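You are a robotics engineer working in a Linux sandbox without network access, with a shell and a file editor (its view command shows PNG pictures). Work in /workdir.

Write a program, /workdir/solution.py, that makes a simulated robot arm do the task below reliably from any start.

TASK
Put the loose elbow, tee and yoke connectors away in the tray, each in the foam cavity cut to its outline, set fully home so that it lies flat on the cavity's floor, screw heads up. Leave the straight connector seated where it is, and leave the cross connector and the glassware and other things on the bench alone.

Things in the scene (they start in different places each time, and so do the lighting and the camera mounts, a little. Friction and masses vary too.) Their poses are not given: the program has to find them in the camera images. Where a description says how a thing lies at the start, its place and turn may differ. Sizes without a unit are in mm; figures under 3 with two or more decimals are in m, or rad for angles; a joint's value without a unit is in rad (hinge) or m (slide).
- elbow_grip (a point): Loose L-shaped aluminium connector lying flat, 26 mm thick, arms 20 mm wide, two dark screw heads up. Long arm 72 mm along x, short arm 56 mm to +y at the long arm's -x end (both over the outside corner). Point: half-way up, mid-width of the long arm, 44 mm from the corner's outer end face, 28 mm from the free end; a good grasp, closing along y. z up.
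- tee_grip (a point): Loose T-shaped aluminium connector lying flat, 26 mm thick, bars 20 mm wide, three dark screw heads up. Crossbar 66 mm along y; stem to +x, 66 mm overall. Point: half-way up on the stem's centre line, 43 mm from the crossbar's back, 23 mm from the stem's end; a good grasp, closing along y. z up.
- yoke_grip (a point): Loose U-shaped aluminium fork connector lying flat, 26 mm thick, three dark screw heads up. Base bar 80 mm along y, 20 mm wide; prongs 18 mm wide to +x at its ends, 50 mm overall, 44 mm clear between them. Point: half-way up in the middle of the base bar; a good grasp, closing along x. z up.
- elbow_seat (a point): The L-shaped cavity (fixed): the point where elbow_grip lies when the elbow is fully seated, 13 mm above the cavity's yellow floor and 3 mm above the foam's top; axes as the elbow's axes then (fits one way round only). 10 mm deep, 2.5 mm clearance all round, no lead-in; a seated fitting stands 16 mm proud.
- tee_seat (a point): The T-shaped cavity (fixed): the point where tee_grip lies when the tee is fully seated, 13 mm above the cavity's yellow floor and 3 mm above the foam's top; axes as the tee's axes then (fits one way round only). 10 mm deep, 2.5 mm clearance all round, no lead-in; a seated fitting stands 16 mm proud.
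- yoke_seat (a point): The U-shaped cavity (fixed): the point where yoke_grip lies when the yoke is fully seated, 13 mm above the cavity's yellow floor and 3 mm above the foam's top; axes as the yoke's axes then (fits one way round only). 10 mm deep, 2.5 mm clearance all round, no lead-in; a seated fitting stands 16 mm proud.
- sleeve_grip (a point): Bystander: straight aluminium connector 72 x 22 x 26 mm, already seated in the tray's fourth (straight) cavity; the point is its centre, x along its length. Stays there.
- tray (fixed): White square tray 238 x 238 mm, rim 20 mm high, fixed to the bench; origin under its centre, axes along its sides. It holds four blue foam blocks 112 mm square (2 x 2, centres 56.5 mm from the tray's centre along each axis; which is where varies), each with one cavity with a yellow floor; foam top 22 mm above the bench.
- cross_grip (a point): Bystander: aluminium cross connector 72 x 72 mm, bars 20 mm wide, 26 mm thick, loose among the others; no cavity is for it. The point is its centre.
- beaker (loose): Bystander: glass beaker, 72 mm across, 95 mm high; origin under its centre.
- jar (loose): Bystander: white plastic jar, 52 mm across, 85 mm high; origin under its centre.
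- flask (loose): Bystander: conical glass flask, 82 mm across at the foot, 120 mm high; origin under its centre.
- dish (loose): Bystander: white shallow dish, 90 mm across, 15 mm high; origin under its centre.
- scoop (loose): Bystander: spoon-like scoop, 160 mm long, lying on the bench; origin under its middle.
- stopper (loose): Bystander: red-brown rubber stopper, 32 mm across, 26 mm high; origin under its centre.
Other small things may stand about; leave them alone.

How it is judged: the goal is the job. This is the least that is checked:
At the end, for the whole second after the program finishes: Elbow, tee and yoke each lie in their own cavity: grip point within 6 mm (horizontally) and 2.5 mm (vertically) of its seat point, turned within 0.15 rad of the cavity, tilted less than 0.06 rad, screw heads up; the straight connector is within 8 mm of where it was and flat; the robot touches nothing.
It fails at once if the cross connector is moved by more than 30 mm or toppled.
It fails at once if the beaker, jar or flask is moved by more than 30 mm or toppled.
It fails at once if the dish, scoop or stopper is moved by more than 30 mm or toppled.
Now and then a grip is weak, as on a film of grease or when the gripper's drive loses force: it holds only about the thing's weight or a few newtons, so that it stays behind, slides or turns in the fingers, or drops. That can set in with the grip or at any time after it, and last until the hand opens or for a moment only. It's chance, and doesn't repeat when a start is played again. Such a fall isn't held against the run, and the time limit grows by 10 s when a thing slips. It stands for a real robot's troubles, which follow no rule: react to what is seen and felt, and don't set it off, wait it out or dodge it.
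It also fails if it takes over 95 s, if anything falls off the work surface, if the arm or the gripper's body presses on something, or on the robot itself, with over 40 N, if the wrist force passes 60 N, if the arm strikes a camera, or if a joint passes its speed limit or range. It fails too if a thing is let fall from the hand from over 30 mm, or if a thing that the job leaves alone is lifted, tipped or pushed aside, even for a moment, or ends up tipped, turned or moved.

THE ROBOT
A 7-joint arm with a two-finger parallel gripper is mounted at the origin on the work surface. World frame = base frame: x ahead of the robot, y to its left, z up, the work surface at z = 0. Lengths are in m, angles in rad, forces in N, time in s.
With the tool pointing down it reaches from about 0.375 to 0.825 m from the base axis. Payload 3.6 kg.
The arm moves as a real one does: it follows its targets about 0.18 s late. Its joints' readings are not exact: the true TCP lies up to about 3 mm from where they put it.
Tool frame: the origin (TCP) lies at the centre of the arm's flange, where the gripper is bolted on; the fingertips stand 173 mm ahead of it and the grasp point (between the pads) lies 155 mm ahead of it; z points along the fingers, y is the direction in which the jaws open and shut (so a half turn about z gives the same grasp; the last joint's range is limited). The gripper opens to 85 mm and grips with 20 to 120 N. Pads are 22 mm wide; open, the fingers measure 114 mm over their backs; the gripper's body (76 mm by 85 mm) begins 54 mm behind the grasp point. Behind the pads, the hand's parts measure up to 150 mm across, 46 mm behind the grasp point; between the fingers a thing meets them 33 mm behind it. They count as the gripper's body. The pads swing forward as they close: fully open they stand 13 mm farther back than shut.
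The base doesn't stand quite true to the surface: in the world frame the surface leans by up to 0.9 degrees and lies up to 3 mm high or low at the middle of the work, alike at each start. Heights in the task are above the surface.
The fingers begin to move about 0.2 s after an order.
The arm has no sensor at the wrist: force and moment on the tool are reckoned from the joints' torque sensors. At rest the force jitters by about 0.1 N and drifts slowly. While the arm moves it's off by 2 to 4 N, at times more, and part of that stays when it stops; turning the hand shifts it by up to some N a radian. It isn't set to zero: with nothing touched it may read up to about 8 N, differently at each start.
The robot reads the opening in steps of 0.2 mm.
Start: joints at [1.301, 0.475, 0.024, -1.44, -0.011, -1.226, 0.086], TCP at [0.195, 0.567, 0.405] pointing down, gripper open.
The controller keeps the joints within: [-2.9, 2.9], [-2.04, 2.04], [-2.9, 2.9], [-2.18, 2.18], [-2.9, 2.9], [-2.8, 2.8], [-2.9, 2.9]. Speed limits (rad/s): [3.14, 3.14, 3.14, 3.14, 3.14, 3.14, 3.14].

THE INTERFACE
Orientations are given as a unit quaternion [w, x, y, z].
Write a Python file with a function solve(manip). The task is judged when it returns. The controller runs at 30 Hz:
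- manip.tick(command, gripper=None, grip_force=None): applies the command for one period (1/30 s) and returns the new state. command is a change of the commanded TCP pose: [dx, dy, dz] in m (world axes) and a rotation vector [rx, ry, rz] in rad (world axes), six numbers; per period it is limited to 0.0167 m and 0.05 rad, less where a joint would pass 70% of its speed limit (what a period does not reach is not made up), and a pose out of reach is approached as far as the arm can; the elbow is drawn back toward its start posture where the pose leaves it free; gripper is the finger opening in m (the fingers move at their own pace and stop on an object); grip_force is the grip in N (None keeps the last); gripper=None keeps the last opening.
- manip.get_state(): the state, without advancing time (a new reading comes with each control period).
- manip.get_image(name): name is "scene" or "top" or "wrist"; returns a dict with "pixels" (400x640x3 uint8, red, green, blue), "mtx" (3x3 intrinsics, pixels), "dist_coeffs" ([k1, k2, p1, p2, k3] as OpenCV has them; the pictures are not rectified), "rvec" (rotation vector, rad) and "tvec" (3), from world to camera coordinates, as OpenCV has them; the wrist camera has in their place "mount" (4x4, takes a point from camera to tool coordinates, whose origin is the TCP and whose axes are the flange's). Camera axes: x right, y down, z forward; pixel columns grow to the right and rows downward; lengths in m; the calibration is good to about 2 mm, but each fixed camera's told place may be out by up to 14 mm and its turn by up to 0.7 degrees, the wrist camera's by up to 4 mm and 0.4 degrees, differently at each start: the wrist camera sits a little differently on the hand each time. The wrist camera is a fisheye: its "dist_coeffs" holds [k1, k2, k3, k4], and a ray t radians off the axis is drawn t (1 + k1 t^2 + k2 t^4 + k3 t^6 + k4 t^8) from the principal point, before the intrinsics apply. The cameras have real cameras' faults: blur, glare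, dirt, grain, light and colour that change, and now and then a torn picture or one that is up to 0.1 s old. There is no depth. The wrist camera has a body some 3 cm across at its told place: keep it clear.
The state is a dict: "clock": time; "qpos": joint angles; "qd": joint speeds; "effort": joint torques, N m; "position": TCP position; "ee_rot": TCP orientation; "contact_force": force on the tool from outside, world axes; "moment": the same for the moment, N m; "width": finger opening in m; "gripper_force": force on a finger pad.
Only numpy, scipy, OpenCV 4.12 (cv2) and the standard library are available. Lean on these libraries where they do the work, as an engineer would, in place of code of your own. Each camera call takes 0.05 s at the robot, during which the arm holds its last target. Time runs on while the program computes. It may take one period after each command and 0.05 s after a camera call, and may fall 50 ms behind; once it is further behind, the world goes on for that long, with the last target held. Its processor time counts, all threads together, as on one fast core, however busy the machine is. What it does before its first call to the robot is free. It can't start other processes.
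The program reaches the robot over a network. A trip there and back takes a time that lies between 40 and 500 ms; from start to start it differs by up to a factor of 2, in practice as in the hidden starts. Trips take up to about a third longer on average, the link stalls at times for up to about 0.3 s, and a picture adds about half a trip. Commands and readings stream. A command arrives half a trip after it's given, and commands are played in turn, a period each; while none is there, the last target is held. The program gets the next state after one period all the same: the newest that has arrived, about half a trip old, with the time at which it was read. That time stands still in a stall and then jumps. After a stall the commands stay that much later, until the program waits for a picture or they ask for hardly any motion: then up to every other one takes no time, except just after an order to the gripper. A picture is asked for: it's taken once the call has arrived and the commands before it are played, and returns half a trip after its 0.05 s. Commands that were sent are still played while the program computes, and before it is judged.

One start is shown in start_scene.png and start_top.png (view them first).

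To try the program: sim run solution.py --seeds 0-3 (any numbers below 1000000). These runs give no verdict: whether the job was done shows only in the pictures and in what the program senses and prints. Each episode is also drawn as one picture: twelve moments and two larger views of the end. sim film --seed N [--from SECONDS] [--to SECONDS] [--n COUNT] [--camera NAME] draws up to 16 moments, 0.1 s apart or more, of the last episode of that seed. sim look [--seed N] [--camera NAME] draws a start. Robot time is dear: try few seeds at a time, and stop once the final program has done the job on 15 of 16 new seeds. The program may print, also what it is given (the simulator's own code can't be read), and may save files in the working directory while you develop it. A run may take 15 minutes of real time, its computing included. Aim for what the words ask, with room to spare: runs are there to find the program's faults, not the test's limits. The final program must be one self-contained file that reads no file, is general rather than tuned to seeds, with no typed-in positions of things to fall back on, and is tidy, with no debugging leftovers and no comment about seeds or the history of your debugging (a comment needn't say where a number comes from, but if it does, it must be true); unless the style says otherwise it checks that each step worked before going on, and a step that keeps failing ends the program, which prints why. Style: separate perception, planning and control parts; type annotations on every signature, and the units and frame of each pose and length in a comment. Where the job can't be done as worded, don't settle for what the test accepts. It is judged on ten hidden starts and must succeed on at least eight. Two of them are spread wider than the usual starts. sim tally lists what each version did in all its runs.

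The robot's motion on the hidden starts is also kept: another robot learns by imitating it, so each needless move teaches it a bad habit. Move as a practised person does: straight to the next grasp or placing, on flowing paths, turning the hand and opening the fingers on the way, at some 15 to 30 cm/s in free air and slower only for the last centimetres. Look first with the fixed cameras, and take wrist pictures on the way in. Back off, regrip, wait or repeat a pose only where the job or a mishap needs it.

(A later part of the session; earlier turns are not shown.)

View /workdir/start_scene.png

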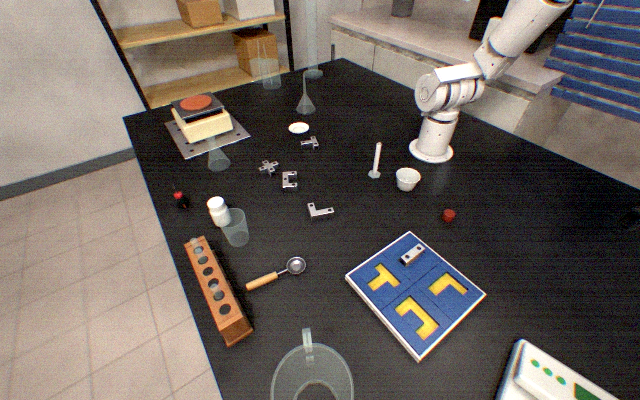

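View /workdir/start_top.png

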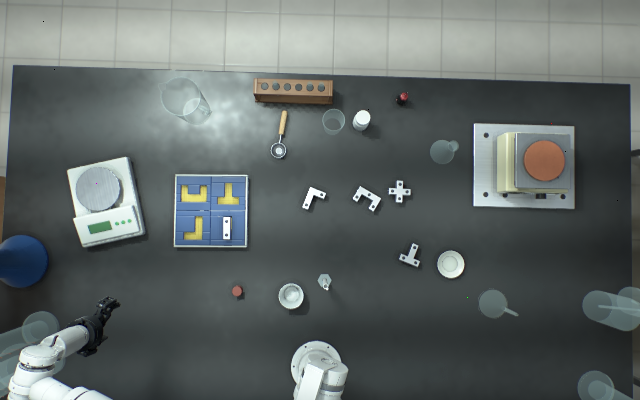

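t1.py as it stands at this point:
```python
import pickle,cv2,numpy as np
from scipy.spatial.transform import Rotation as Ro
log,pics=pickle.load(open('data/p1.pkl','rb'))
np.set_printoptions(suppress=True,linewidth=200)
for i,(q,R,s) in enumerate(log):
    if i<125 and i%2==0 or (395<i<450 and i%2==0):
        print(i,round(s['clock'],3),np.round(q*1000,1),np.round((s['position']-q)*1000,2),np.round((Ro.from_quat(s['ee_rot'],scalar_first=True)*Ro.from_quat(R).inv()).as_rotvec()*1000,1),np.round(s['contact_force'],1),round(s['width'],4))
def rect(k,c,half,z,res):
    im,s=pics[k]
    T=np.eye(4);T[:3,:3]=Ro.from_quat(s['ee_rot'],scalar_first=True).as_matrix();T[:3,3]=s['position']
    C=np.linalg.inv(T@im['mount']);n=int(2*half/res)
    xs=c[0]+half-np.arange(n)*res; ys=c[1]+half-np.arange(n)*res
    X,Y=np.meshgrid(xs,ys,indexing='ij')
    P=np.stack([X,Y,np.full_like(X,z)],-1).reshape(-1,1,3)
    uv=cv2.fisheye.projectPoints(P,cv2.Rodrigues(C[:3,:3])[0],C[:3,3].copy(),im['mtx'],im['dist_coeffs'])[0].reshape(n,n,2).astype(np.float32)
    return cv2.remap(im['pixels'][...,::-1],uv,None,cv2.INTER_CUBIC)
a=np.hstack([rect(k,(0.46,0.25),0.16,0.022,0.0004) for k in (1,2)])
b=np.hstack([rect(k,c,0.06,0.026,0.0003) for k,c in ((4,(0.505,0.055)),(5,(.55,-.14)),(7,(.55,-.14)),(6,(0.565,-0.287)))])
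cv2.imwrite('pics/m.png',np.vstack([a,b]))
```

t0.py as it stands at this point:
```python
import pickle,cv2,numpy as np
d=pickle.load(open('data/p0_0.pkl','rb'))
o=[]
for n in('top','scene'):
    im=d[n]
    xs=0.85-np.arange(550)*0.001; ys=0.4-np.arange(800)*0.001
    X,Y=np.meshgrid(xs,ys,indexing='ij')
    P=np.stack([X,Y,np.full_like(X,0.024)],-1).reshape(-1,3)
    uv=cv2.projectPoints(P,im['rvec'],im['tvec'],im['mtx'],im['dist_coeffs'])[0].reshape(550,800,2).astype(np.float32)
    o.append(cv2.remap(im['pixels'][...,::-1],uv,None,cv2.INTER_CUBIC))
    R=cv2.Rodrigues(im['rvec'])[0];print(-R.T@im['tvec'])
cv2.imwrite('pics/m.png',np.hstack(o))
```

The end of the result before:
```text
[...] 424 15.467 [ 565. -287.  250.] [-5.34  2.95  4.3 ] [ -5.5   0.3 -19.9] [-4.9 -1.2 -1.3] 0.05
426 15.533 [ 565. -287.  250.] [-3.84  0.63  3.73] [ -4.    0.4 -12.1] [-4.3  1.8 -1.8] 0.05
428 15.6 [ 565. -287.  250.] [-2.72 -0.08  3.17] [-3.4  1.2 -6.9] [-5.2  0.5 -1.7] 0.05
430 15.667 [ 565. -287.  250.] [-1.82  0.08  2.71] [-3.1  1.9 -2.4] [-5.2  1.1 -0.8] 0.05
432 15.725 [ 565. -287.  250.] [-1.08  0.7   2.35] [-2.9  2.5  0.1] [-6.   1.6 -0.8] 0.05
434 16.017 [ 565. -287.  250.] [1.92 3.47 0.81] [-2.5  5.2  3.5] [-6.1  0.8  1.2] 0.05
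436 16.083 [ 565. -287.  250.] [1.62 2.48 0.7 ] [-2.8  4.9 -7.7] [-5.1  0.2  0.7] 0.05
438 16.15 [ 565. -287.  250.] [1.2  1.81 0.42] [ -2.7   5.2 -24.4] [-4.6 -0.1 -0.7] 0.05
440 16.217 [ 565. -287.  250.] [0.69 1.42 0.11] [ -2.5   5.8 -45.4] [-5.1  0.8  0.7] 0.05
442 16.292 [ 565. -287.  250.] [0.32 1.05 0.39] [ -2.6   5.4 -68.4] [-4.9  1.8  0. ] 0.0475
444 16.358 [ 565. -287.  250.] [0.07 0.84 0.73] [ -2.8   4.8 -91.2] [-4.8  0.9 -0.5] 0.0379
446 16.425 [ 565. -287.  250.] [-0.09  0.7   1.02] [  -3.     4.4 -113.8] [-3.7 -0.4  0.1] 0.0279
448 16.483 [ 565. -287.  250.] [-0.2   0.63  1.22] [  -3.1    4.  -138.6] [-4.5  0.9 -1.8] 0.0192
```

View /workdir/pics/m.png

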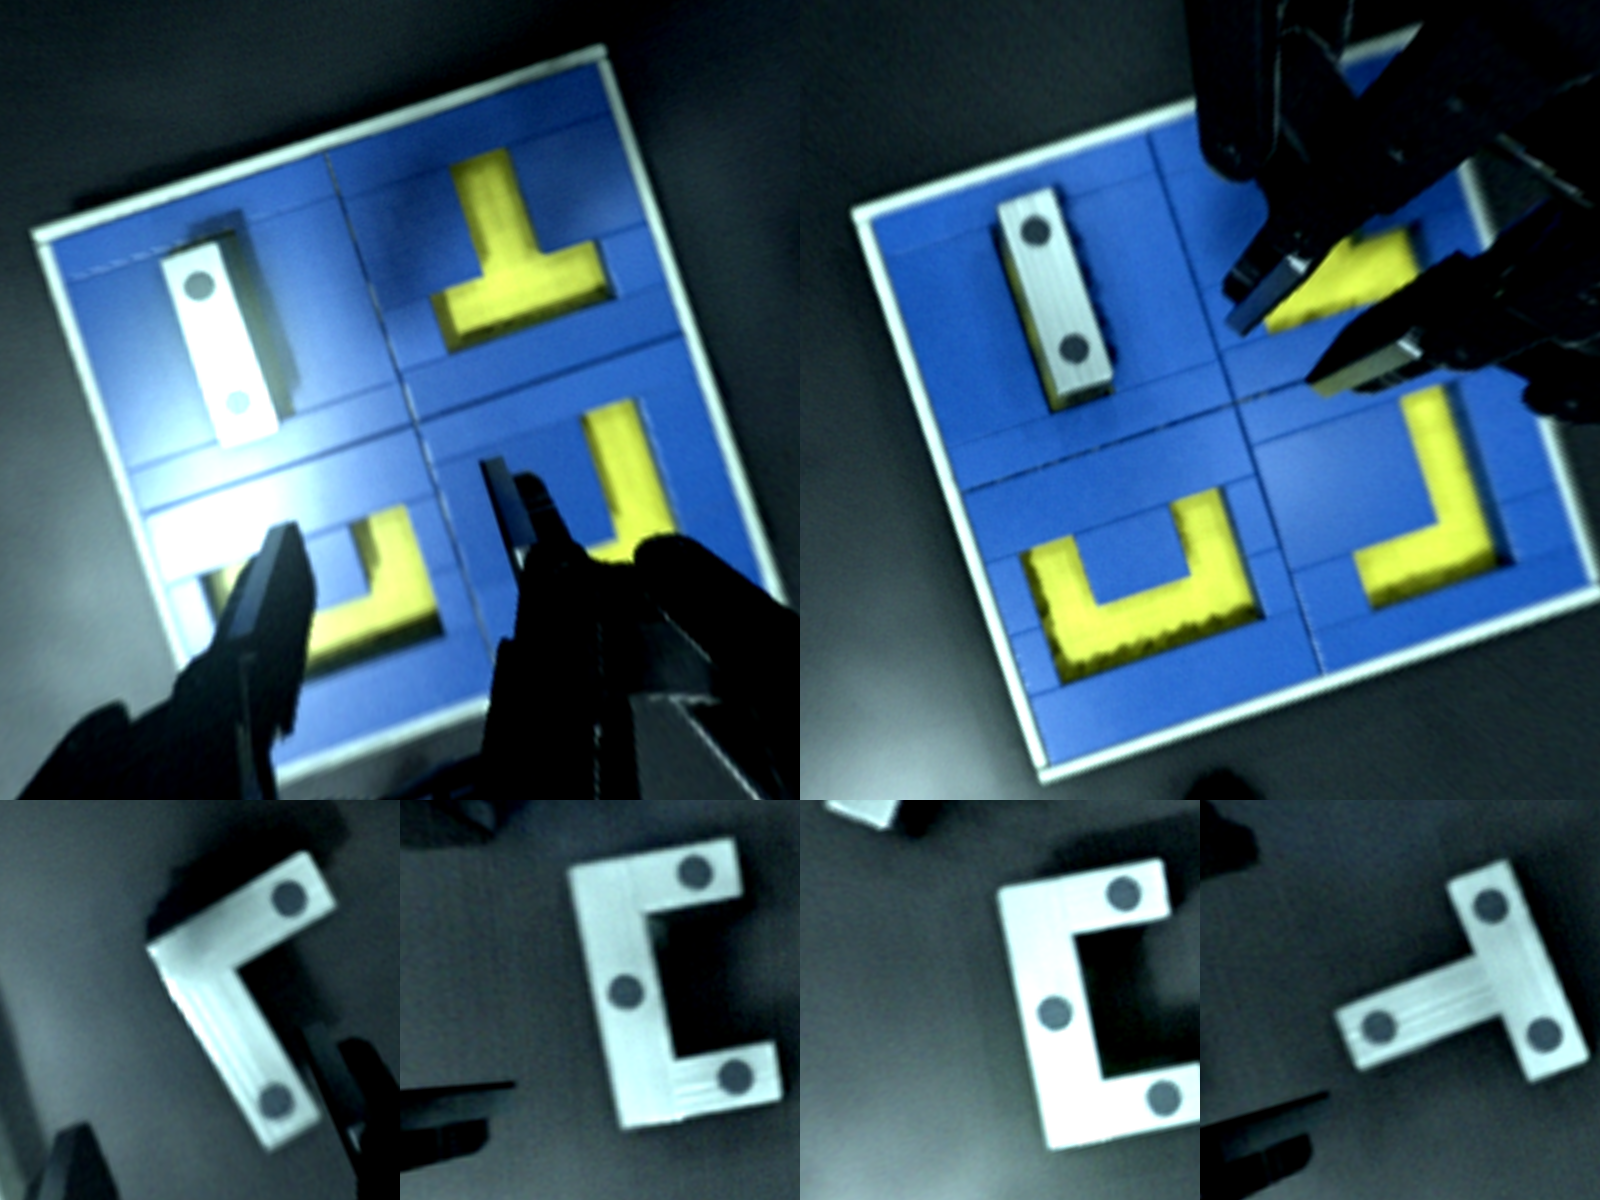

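```bash
cd /workdir; mkdir -p src; cat > src/a_head.py <<'E'
"""Put the elbow, tee and yoke connectors into their foam cavities.

The fixed cameras give a rough layout. A wrist picture on the way down fixes each grasp;
a second one shows the held connector and the tray together, so that errors of the camera's
mount and of the arm cancel; a third, on the way out, checks that the connector is home.

Conventions: lengths in m, angles in rad, forces in N, times in s, unless a comment says mm.
A Pose is a 4x4 matrix that takes points from a thing's own frame to the world (= base)
frame, unless its comment names another frame. A connector's own frame is at its grip
point; the tray's is under its centre; z is up in both.
"""
from __future__ import annotations

import itertools
from dataclasses import dataclass, field
from functools import cached_property
from typing import Any, Callable, Iterable, Sequence

import cv2
import numpy as np
from scipy.spatial.transform import Rotation

Array = np.ndarray
Pose = np.ndarray
Solid = tuple[Pose, Array]  # a frame, and boxes (n, 2, 3) in it: lower and upper corners

cv2.setNumThreads(1)
MM = 1e-3


class StepFailed(Exception):
    """A step kept failing; the message says why."""


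# ======================================================================================
# Geometry of the things and of the hand
# ======================================================================================

THICKNESS = 26 * MM  # of a connector
SCREW_RADIUS = 5 * MM
CLEARANCE = 2.5 * MM  # between a seated connector and its cavity's wall
FLOOR_Z, RIM_Z, FOAM_Z = 12 * MM, 20 * MM, 22 * MM  # heights in the tray frame
TRAY_HALF, FOAM_HALF, BLOCK_CENTRE = 119 * MM, 112.5 * MM, 56.5 * MM  # from the tray's centre
TIP_AHEAD = 173 * MM  # fingertips, along the tool's z


def pose(position: Sequence[float], yaw: float = 0.0) -> Pose:
    """A level frame at `position` (m), turned by `yaw` (rad) about z, in its parent frame."""
    c, s = np.cos(yaw), np.sin(yaw)
    return np.array([[c, -s, 0, position[0]], [s, c, 0, position[1]], [0, 0, 1, position[2]], [0, 0, 0, 1]])


def offsets(*axes: Sequence[float]) -> Array:
    """Poses (n, 4, 4) for every combination of x, y, z (m) and rx, ry, rz (rad) values."""
    grid = np.stack(np.meshgrid(*axes), -1).reshape(-1, 6).astype(float)
    poses = np.tile(np.eye(4), (len(grid), 1, 1))
    poses[:, :3, :3] = Rotation.from_rotvec(grid[:, 3:]).as_matrix()
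    poses[:, :3, 3] = grid[:, :3]
    return poses


def span(half: float, step: float) -> Array:
    """Values `step` apart from -half to half."""
    return step * np.arange(-round(half / step), round(half / step) + 1)


def transform(frame: Pose, points: Array) -> Array:
    """Points (..., 3) in m, taken from `frame` to its parent."""
    return points @ frame[:3, :3].T + frame[:3, 3]


def yaw_of(frame: Pose) -> float:
    """Heading (rad) of a frame's x axis in its parent."""
    return float(np.arctan2(frame[1, 0], frame[0, 0]))


def tilt_of(frame: Pose) -> float:
    """Angle (rad) between a frame's z axis and its parent's."""
    return float(np.arccos(np.clip(frame[2, 2], -1, 1)))


def wrap(angle: float) -> float:
    """An angle (rad) brought into [-pi, pi)."""
    return (angle + np.pi) % (2 * np.pi) - np.pi


@dataclass(frozen=True, eq=False)
class Shape:
    """A connector seen from above, in its own frame."""

    name: str
    bars_mm: tuple[tuple[int, int, int, int], ...]  # rectangles x0, y0, x1, y1 that make it up
    outline_mm: tuple[tuple[int, int], ...]  # corners, anticlockwise
    screws_mm: tuple[tuple[float, float], ...]  # centres of the screw heads
    grasp_yaw: float = 0.0  # rad: the tool's x axis in this frame, up to a half turn

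    def outline(self, margin: float = 0.0) -> Array:
        """Corners (n, 2) in m, grown by `margin` (m) all round."""
        corners = np.array(self.outline_mm) * MM
        along = np.sign(np.roll(corners, -1, 0) - corners)
        outward = along[:, ::-1] * [1, -1]
        return corners + margin * (outward + np.roll(outward, 1, 0))

    @cached_property
    def centre(self) -> Array:
        """Middle (3,) of the bounding box, in m."""
        return np.append((self.outline().min(0) + self.outline().max(0)) / 2, 0)

    @cached_property
    def boxes(self) -> Array:
        """The body as boxes (n, 2, 3), in m."""
        bars = np.array(self.bars_mm).reshape(-1, 2, 2) * MM
        return np.concatenate([bars, np.tile([[-THICKNESS / 2], [THICKNESS / 2]], (len(bars), 1, 1))], -1)


ELBOW = Shape("elbow", ((-44, -10, 28, 10), (-44, 10, -24, 46)),
              ((-44, -10), (28, -10), (28, 10), (-24, 10), (-24, 46), (-44, 46)),
              ((16, 0), (-34, 34)))
TEE = Shape("tee", ((-43, -33, -23, 33), (-23, -10, 23, 10)),
            ((-43, -33), (-23, -33), (-23, -10), (23, -10), (23, 10), (-23, 10), (-23, 33), (-43, 33)),
            ((12, 0), (-33, 21), (-33, -21)))
YOKE = Shape("yoke", ((-10, -40, 10, 40), (10, -40, 40, -22), (10, 22, 40, 40)),
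             ((-10, -40), (40, -40), (40, -22), (10, -22), (10, 22), (40, 22), (40, 40), (-10, 40)),
             ((0, 0), (28, 31), (28, -31)), np.pi / 2)
CROSS = Shape("cross", ((-36, -10, 36, 10), (-10, -36, 10, 36)),
              ((-36, -10), (-10, -10), (-10, -36), (10, -36), (10, -10), (36, -10),
               (36, 10), (10, 10), (10, 36), (-10, 36), (-10, 10), (-36, 10)),
              ((24, 0), (-24, 0), (0, 24), (0, -24)))
STRAIGHT = Shape("straight connector", ((-36, -11, 36, 11),),
                 ((-36, -11), (36, -11), (36, 11), (-36, 11)), ((22, 0), (-22, 0)))
LOOSE = (ELBOW, TEE, YOKE)


def hand_boxes(opening: float) -> Array:
    """Boxes (n, 2, 3) in the tool frame (m) that cover the hand at `opening` (m)."""
    inner = opening / 2
    one_side = np.array([[[-0.013, inner - 0.002, 0.130], [0.013, inner + 0.011, TIP_AHEAD + 0.001]],
                         [[-0.016, inner - 0.002, 0.110], [0.016, inner + 0.019, 0.150]],
                         [[-0.022, 0.0, 0.060], [0.022, inner + 0.045, 0.126]],
                         [[-0.042, 0.0, 0.0], [0.042, 0.046, 0.085]]])
    return np.concatenate([one_side, np.sort(one_side * [1, -1, 1], axis=1)])


E
cat > src/b_perc.py <<'E'
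# ======================================================================================
# Perception
# ======================================================================================

BRIGHT, YELLOW = 0, 1  # picture channels that edges are looked for in


@dataclass
class View:
    """One picture and the camera that took it."""

    pixels: Array  # RGB
    intrinsics: Array  # px
    distortion: Array  # four terms for a fisheye, five otherwise
    camera: Pose
    tool: Pose | None = None  # wrist pictures only
    opening: float = 0.0  # m, between the fingers

    @property
    def eye(self) -> Array:
        """The camera's position (m, world)."""
        return self.camera[:3, 3]

    @property
    def hand(self) -> list[Solid]:
        """What the hand hides in this picture."""
        return [] if self.tool is None else [(self.tool, hand_boxes(self.opening))]

    @cached_property
    def channels(self) -> tuple[Array, Array]:
        """Brightness, and yellowness against blue (which holds up in shadow), each in about 0..1."""
        red, green, blue = cv2.split(cv2.GaussianBlur(self.pixels.astype(np.float32) / 255, (0, 0), 0.7))
        warm = (red + green) / 2
        return warm, 0.5 * (warm - blue) / (warm + blue + 0.15)

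    def project(self, points: Array) -> Array:
        """Pixel coordinates (..., 2) of points (..., 3) in m, world."""
        local = ((points.reshape(-1, 3) - self.eye) @ self.camera[:3, :3])
        local[:, 2] = np.maximum(local[:, 2], 1e-4)
        if self.tool is None:
            uv = cv2.projectPoints(local, np.zeros(3), np.zeros(3), self.intrinsics, self.distortion)[0]
        else:
            uv = cv2.fisheye.distortPoints((local[:, :2] / local[:, 2:])[None], self.intrinsics, self.distortion)
        return uv.reshape(*points.shape[:-1], 2).astype(np.float32)

    def sample(self, points: Array, channel: Array) -> Array:
        """Values (n, k) at points (n, k, 3) in m, world; row i is read from `channel[i]`."""
        uv = self.project(points)
        values = np.empty(uv.shape[:2], np.float32)
        for c in np.unique(channel):
            values[channel == c] = cv2.remap(self.channels[c], uv[channel == c], None, cv2.INTER_LINEAR,
                                             borderMode=cv2.BORDER_REPLICATE)
        return values

    def flatten(self, image: Array, grid: Pose, size: tuple[int, int]) -> Array:
        """`image` redrawn on a plane; `grid` takes (column, row, 0) of the result to the world."""
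        to_grid = np.linalg.inv((np.linalg.inv(self.camera) @ grid)[:3, [0, 1, 3]])
        make_map = cv2.initUndistortRectifyMap if self.tool is None else cv2.fisheye.initUndistortRectifyMap
        maps = make_map(self.intrinsics, self.distortion, to_grid, np.eye(3), size, cv2.CV_32FC1)
        return cv2.remap(image, *maps, cv2.INTER_LINEAR, borderMode=cv2.BORDER_REPLICATE)

    def sees(self, points: Array, solids: Iterable[Solid]) -> Array:
        """Which of the points (n, 3) in m, world, are in the picture and not behind `solids`."""
        uv = self.project(points)
        height, width = self.pixels.shape[:2]
        seen = (uv > 4).all(1) & (uv < [width - 5, height - 5]).all(1)
        if self.tool is not None:  # the rim of the fisheye's circle is dark and smeared
            seen &= np.linalg.norm(uv - self.intrinsics[:2, 2], axis=1) < 1.2 * self.intrinsics[0, 0]
        for frame, boxes in solids:
            to_local = np.linalg.inv(frame)
            eye = transform(to_local, self.eye)
            crossings = (boxes - eye) / (transform(to_local, points) - eye + 1e-12)[:, None, None]
            enter, leave = crossings.min(2).max(-1), crossings.max(2).min(-1)
            seen &= ~((enter < leave) & (enter < 1) & (leave > 0)).any(1)
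        return seen


# ---------------------------------------------------------------- fitting a model's edges

@dataclass
class Edges:
    """Samples along a thing's edges, in its own frame."""

    points: Array  # (n, 3) m
    normals: Array  # (n, 3) level, towards the side where the channel is lower
    channel: Array  # (n,)
    group: Array  # (n,) 0..2: edges that blur and glare displace alike
    sink: Array  # (n,) m: how much lower the edge shows when the wall under it faces the camera

    def __getitem__(self, keep: Any) -> Edges:
        return Edges(*(column[keep] for column in vars(self).values()))

    def __add__(self, other: Edges) -> Edges:
        return Edges(*map(np.concatenate, zip(vars(self).values(), vars(other).values())))

    def __len__(self) -> int:
        return len(self.points)

    def visible(self, view: View, frame: Pose, solids: Sequence[Solid]) -> Edges:
        """The samples that show in `view` with the thing at `frame`, each at the height where it shows."""
        eye = transform(np.linalg.inv(frame), view.eye)
        points = self.points.copy()
        points[:, 2] -= self.sink * (((eye - points) * self.normals).sum(1) < 0)
        seen = np.ones(len(self), bool)
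        for side in (-1.5 * MM, 1.5 * MM):
            seen &= view.sees(transform(frame, points + side * self.normals), solids)
        return Edges(points, self.normals, self.channel, self.group, self.sink)[seen]


def make_edges(points: Array, normals: Array, z: float, channel: int, group: int, sink: float = 0.0) -> Edges:
    """Edges from level points and normals (n, 2) at height z; m, in the thing's frame."""
    n = len(points)
    return Edges(np.c_[points, np.full(n, z)], np.c_[normals, np.zeros(n)],
                 np.full(n, channel), np.full(n, group), np.full(n, sink))


def along_polygon(corners: Array, step: float) -> tuple[Array, Array]:
    """Points about `step` (m) apart on a polygon (m), clear of its corners, and normals to their right."""
    points, normals = [], []
    for start, end in zip(corners, np.roll(corners, -1, 0)):
        length = np.linalg.norm(end - start)
        direction = (end - start) / length
        for distance in np.linspace(2.5 * MM, length - 2.5 * MM, int(length / step)):
            points.append(start + distance * direction)
            normals.append([direction[1], -direction[0]])
    return np.array(points), np.array(normals)


def connector_edges(shape: Shape) -> Edges:
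    """The outline of a connector's top face and of its screw heads."""
    edges = make_edges(*along_polygon(shape.outline(), 2 * MM), THICKNESS / 2, BRIGHT, 0)
    turn = np.linspace(0, 2 * np.pi, 14, endpoint=False)
    ring = np.c_[np.cos(turn), np.sin(turn)]
    for screw in np.array(shape.screws_mm) * MM:
        edges += make_edges(screw + SCREW_RADIUS * ring, -ring, THICKNESS / 2 + 0.5 * MM, BRIGHT, 1)
    return edges


def tray_edges(empty_seats: dict[Shape, Pose]) -> Edges:
    """Both sides of the tray's rim and the yellow floors at `empty_seats` (tray frame)."""
    square = np.array([[-1, -1], [1, -1], [1, 1], [-1, 1]])
    edges = make_edges(*along_polygon(square * TRAY_HALF, 7 * MM), RIM_Z, BRIGHT, 0)
    edges += make_edges(*along_polygon(square[::-1] * FOAM_HALF, 7 * MM), FOAM_Z, BRIGHT, 1, FOAM_Z - RIM_Z)
    for shape, seat in empty_seats.items():
        corners = shape.outline(CLEARANCE) @ seat[:2, :2].T + seat[:2, 3]
        edges += make_edges(*along_polygon(corners, 3 * MM), FOAM_Z, YELLOW, 2, FOAM_Z - FLOOR_Z)
    return edges


EDGES = {shape: connector_edges(shape) for shape in (*LOOSE, CROSS, STRAIGHT)}


@dataclass
class Fit:
    """Where a thing was found."""

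    frame: Pose
    support: float  # share of the visible edge samples that were found where the fit puts them
    spread: float  # m: standard error of the position, along the worst level direction


def best_guess(view: View, edges: Edges, guesses: Array) -> Pose:
    """The one of `guesses` (k, 4, 4, world) under which the edges have the most contrast."""
    edges = edges[::max(1, len(edges) // 70)]
    sides = []
    for side in (-1.5 * MM, 1.5 * MM):
        points = np.c_[edges.points + side * edges.normals, np.ones(len(edges))]
        world = (points @ guesses[:, :3].reshape(-1, 4).T).reshape(len(edges), -1, 3)
        sides.append(view.sample(world, edges.channel))
    return guesses[np.tanh((sides[0] - sides[1]) / 0.12).sum(0).argmax()]


def find_steps(view: View, edges: Edges, frame: Pose, reach: float) -> tuple[Array, Array]:
    """For each sample, how far (m) along its normal the picture steps down, and whether it clearly does."""
    shifts = np.linspace(-reach, reach, 21)
    spacing = shifts[1] - shifts[0]
    profiles = view.sample(transform(frame, edges.points[:, None] + shifts[:, None] * edges.normals[:, None]),
                           edges.channel)
    drops = profiles[:, :-4] - profiles[:, 4:]
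    peak = (drops * np.exp(-0.5 * (shifts[2:-2] / reach) ** 2)).argmax(1)
    inner = np.clip(peak, 1, drops.shape[1] - 2)
    before, at, after = (drops[np.arange(len(edges)), inner + k] for k in (-1, 0, 1))
    between = np.clip(0.5 * (before - after) / np.minimum(before - 2 * at + after, -1e-6), -1, 1)
    return shifts[inner + 2] + between * spacing, (peak == inner) & (at > 0.015)


def fit_edges(view: View, model: Edges, expected: Pose, sigma: Sequence[float],
              search: Array | None = None, solids: Sequence[Solid] = ()) -> Fit:
    """Fit a thing's pose to its edges in the picture.

    `expected` (world) and `sigma` (x, y, z in m and rx, ry, rz in rad, along the thing's own
    axes) are the prior; `search` holds offsets from `expected` to try first; `solids` hide edges.
    """
    solids = [*solids, *view.hand]
    frame = expected
    edges = model.visible(view, frame, solids)
    if search is not None and len(edges) >= 12:
        frame = best_guess(view, edges, expected @ search)
        edges = model.visible(view, frame, solids)
    if len(edges) < 12:
        return Fit(expected, 0.0, np.inf)

    pixel = np.linalg.norm(transform(frame, edges.points) - view.eye, axis=1) / view.intrinsics[0, 0]  # m per px
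    noise = 0.7  # px, allowing for neighbouring samples erring alike
    stiffness = np.diag(1 / np.r_[sigma, [0.5, 0.5, 0.5]] ** 2)
    bloom = np.zeros(3)  # px: how far each group of edges seems pushed out
    tangents = np.cross([0, 0, 1], edges.normals)
    for reach, tolerance in ((6.0, 2.5), (4.0, 1.2), (3.5, 0.8)):  # px
        shift, found = find_steps(view, edges, frame, reach * float(np.median(pixel)))
        # Each step found puts its sample on a plane through the camera.
        to_eye = transform(np.linalg.inv(frame), view.eye) - edges.points
        planes = np.cross(tangents, to_eye - shift[:, None] * edges.normals)
        planes /= np.linalg.norm(planes, axis=1, keepdims=True)
        wanted = (planes * to_eye).sum(1) / pixel
        jacobian = np.c_[np.c_[planes, np.cross(edges.points, planes)] / pixel[:, None], np.eye(3)[edges.group]]
        so_far = np.linalg.inv(expected) @ frame
        prior = -np.r_[so_far[:3, 3], Rotation.from_matrix(so_far[:3, :3]).as_rotvec(), 0, 0, 0]
        step = np.r_[np.zeros(6), bloom]
        for _ in range(5):
            weights = found / (1 + ((wanted - jacobian @ step) / tolerance) ** 2) ** 2 / noise ** 2
            information = jacobian.T @ (weights[:, None] * jacobian) + stiffness
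            step = np.linalg.solve(information, jacobian.T @ (weights * wanted) + stiffness @ prior)
        frame, bloom = frame @ offsets(*step[:6, None])[0], step[6:]
    support = np.mean(found & (np.abs(wanted - jacobian @ step) < 1.0))
    return Fit(frame, float(support), float(np.sqrt(np.linalg.eigvalsh(np.linalg.inv(information)[:2, :2])[-1])))


E
cat > dev.py <<'E'
import pickle,cv2,numpy as np,time
from scipy.spatial.transform import Rotation as Ro
np.set_printoptions(suppress=True,linewidth=200,precision=2)
import sys,types
def load(*fs):
    m=types.ModuleType('S');sys.modules['S']=m
    exec(''.join(open(f).read() for f in fs),m.__dict__);return m
def wview(S,im,s):
    T=np.eye(4);T[:3,:3]=Ro.from_quat(s['ee_rot'],scalar_first=True).as_matrix();T[:3,3]=s['position']
    return S.View(im['pixels'],im['mtx'],im['dist_coeffs'],T@im['mount'],T,s['width'])
def fview(S,im):
    T=np.eye(4);T[:3,:3]=cv2.Rodrigues(im['rvec'])[0];T[:3,3]=im['tvec']
    return S.View(im['pixels'],im['mtx'],im['dist_coeffs'],np.linalg.inv(T))
def show(f): return f"{f.frame[:3,3]*1000} rv {np.round(Ro.from_matrix(f.frame[:3,:3]).as_euler('ZYX')[::-1]*1000)} sup {f.support:.2f} spr {f.spread*1000:.2f}"
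def draw(S,img,v,model,frame,solids=(),k=2,col=(0,0,255)):
    e=model.visible(v,frame,[*solids,*v.hand])
    if len(e):
      for u in v.project(S.transform(frame,e.points)): cv2.circle(img,tuple(int(round(((c+.5)*k-.5)*16)) for c in u),16,col,-1,cv2.LINE_AA,4)
def big(v,k=2): return cv2.resize(v.pixels[...,::-1],None,fx=k,fy=k,interpolation=cv2.INTER_CUBIC)
E
cat > t2.py <<'E'
from dev import *
S=load('src/a_head.py','src/b_perc.py');MM=1e-3
log,pics=pickle.load(open('data/p1.pkl','rb'))
V=[wview(S,*p) for p in pics];I=[big(v) for v in V]
srch=S.offsets(S.span(.025,.0025),S.span(.025,.0025),[0],[0],[0],S.span(.1,.1))
for sh,ks,p in((S.ELBOW,(0,1,3,4),S.pose((.49,.06,.013),-2.62)),(S.YOKE,(3,5,7),S.pose((.55,-.13,.013),-1.4)),(S.TEE,(5,6),S.pose((.555,-.275,.013),1.95))):
  for k in ks:
    t=time.process_time();f=S.fit_edges(V[k],S.EDGES[sh],p,(.03,.03,.006,.015,.015,.2),srch);t=time.process_time()-t
    print(sh.name,k,show(f),round(t*1000));draw(S,I[k],V[k],S.EDGES[sh],f.frame)
    e=S.EDGES[sh];sft,ok=S.find_steps(V[k],e,f.frame,.004);n0=(e.group==0).sum()
    for j in range(len(sh.screws_mm)):
        sl=slice(n0+14*j,n0+14*j+14);print('     screw',np.linalg.lstsq(np.c_[e.normals[sl,:2],np.ones(14)],sft[sl],rcond=None)[0]*1000,end='')
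    print()
b=.0565
seats={sh:S.pose(np.array([x*b,y*b,.025])-sh.centre) for sh,x,y in((S.TEE,1,-1),(S.ELBOW,-1,-1),(S.YOKE,-1,1))}
m=S.tray_edges(seats)
for k in range(5):
    t=time.process_time();f=S.fit_edges(V[k],m,S.pose((.46,.252,0),.3),(.03,.03,.006,.015,.015,.2),S.offsets(S.span(.02,.0025),S.span(.02,.0025),[0],[0],[0],S.span(.04,.02)));t=time.process_time()-t
    print('tray',k,show(f),round(t*1000));draw(S,I[k],V[k],m,f.frame)
    e=m.visible(V[k],f.frame,V[k].hand);sft,ok=S.find_steps(V[k],e,f.frame,.004)
    print('   groups',[np.median(sft[ok&(e.group==g)]*1000).round(2) for g in range(3)])
    for sh,st in seats.items():
        sl=ok&(e.group==2)&(np.abs(e.points[:,:2]-(st[:2,3]+sh.centre[:2])).max(1)<.055)
        if sl.sum()>10:print('     ',sh.name,sl.sum(),np.linalg.lstsq(np.c_[e.normals[sl,:2],np.ones(sl.sum())],sft[sl],rcond=None)[0]*1000,end='')
    print()
cv2.imwrite('pics/m.png',np.vstack([np.hstack([I[a][100:700,250:1050] for a in r]) for r in((1,2),(3,7))]))
E
OMP_NUM_THREADS=1 python3 t2.py
```

View /workdir/pics/m.png

```text
elbow 0 [488.29  44.15  16.94] rv [   10.     2. -2591.] sup 1.00 spr 5.99 26
     screw [-0.63 -0.3   0.09]     screw [-0.25  0.    0.47]
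elbow 1 [489.96  43.08  14.07] rv [   13.    18. -2596.] sup 1.00 spr 1.48 20
     screw [-0.22 -0.27 -0.11]     screw [-0.15  0.58  0.48]
elbow 3 [489.62  43.17  16.32] rv [   -4.    19. -2601.] sup 1.00 spr 0.59 18
     screw [ 0.1   0.33 -0.09]     screw [0.22 0.41 0.03]
elbow 4 [490.26  41.21  17.52] rv [   -6.     6. -2597.] sup 0.98 spr 0.51 33
     screw [-1.08  0.16 -0.22]     screw [ 0.2   0.19 -0.18]
yoke 3 [ 544.87 -149.98   11.32] rv [   12.    -7. -1383.] sup 1.00 spr 1.22 18
     screw [ 0.53 -0.17  0.18]     screw [-0.21  0.2   0.41]     screw [-0.08  0.1   0.56]
yoke 5 [ 552.17 -148.19   13.8 ] rv [   14.     3. -1377.] sup 0.99 spr 0.24 20
     screw [-0.03  0.29 -0.2 ]     screw [-0.86  0.12 -0.06]     screw [-0.92  0.14 -0.23]
yoke 7 [ 546.   -156.37   13.32] rv [    4.     2. -1380.] sup 0.99 spr 0.18 21
     screw [ 0.2   0.28 -0.05]     screw [-0.8   0.28 -0.04]     screw [-0.69  0.06 -0.15]
tee 5 [ 562.34 -292.47    9.48] rv [ -12.   12. 1958.] sup 0.97 spr 0.54 16
     screw [-0.41  0.16  0.03]     screw [-0.08  0.15 -0.26]     screw [-0.29 -0.13 -0.07]
tee 6 [ 561.3  -291.26   11.62] rv [  -4.  -12. 1964.] sup 1.00 spr 0.31 17
     screw [ 0.02 -0.04 -0.13]     screw [-0.    0.05 -0.31]     screw [-0.01  0.01 -0.19]
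tray 0 [451.57 243.58   6.04] rv [ 19.  -4. 320.] sup 0.90 spr 0.20 20
   groups [np.float64(-0.67), np.float64(-0.23), np.float64(0.42)]
      tee 91 [-0.02 -0.44  0.23]      elbow 13 [-0.08 -0.08  0.49]      yoke 110 [ 0.11 -0.82  0.34]
tray 1 [453.31 244.79   5.76] rv [ 22.  -2. 317.] sup 0.86 spr 0.20 20
   groups [np.float64(-1.27), np.float64(0.51), np.float64(0.31)]
      tee 91 [-1.23 -0.26  0.54]      elbow 23 [-0.01 -0.19  0.04]      yoke 12 [-0.36  0.39  0.55]
tray 2 [457.47 238.66   6.2 ] rv [  4. -10. 321.] sup 0.88 spr 0.15 21
   groups [np.float64(-0.72), np.float64(0.36), np.float64(0.73)]
      elbow 68 [-0.17 -0.09  0.71]      yoke 110 [-0.19 -1.02  0.29]
tray 3 [452.29 245.14   9.29] rv [ 14. -11. 319.] sup 0.76 spr 0.41 21
   groups [np.float64(-0.26), np.float64(0.7), np.float64(0.7)]
      tee 88 [-0.5   0.64  0.5 ]      elbow 26 [-1.    0.96 -0.04]      yoke 84 [-0.41  0.68  0.77]
tray 4 [452.71 243.36   7.9 ] rv [ 13.  -6. 316.] sup 0.76 spr 0.40 20
   groups [np.float64(-0.2), np.float64(0.16), np.float64(0.82)]
      tee 87 [-0.38  0.21  0.52]      elbow 22 [-0.55  0.68  0.41]      yoke 95 [-0.21  0.32  1.  ]
```

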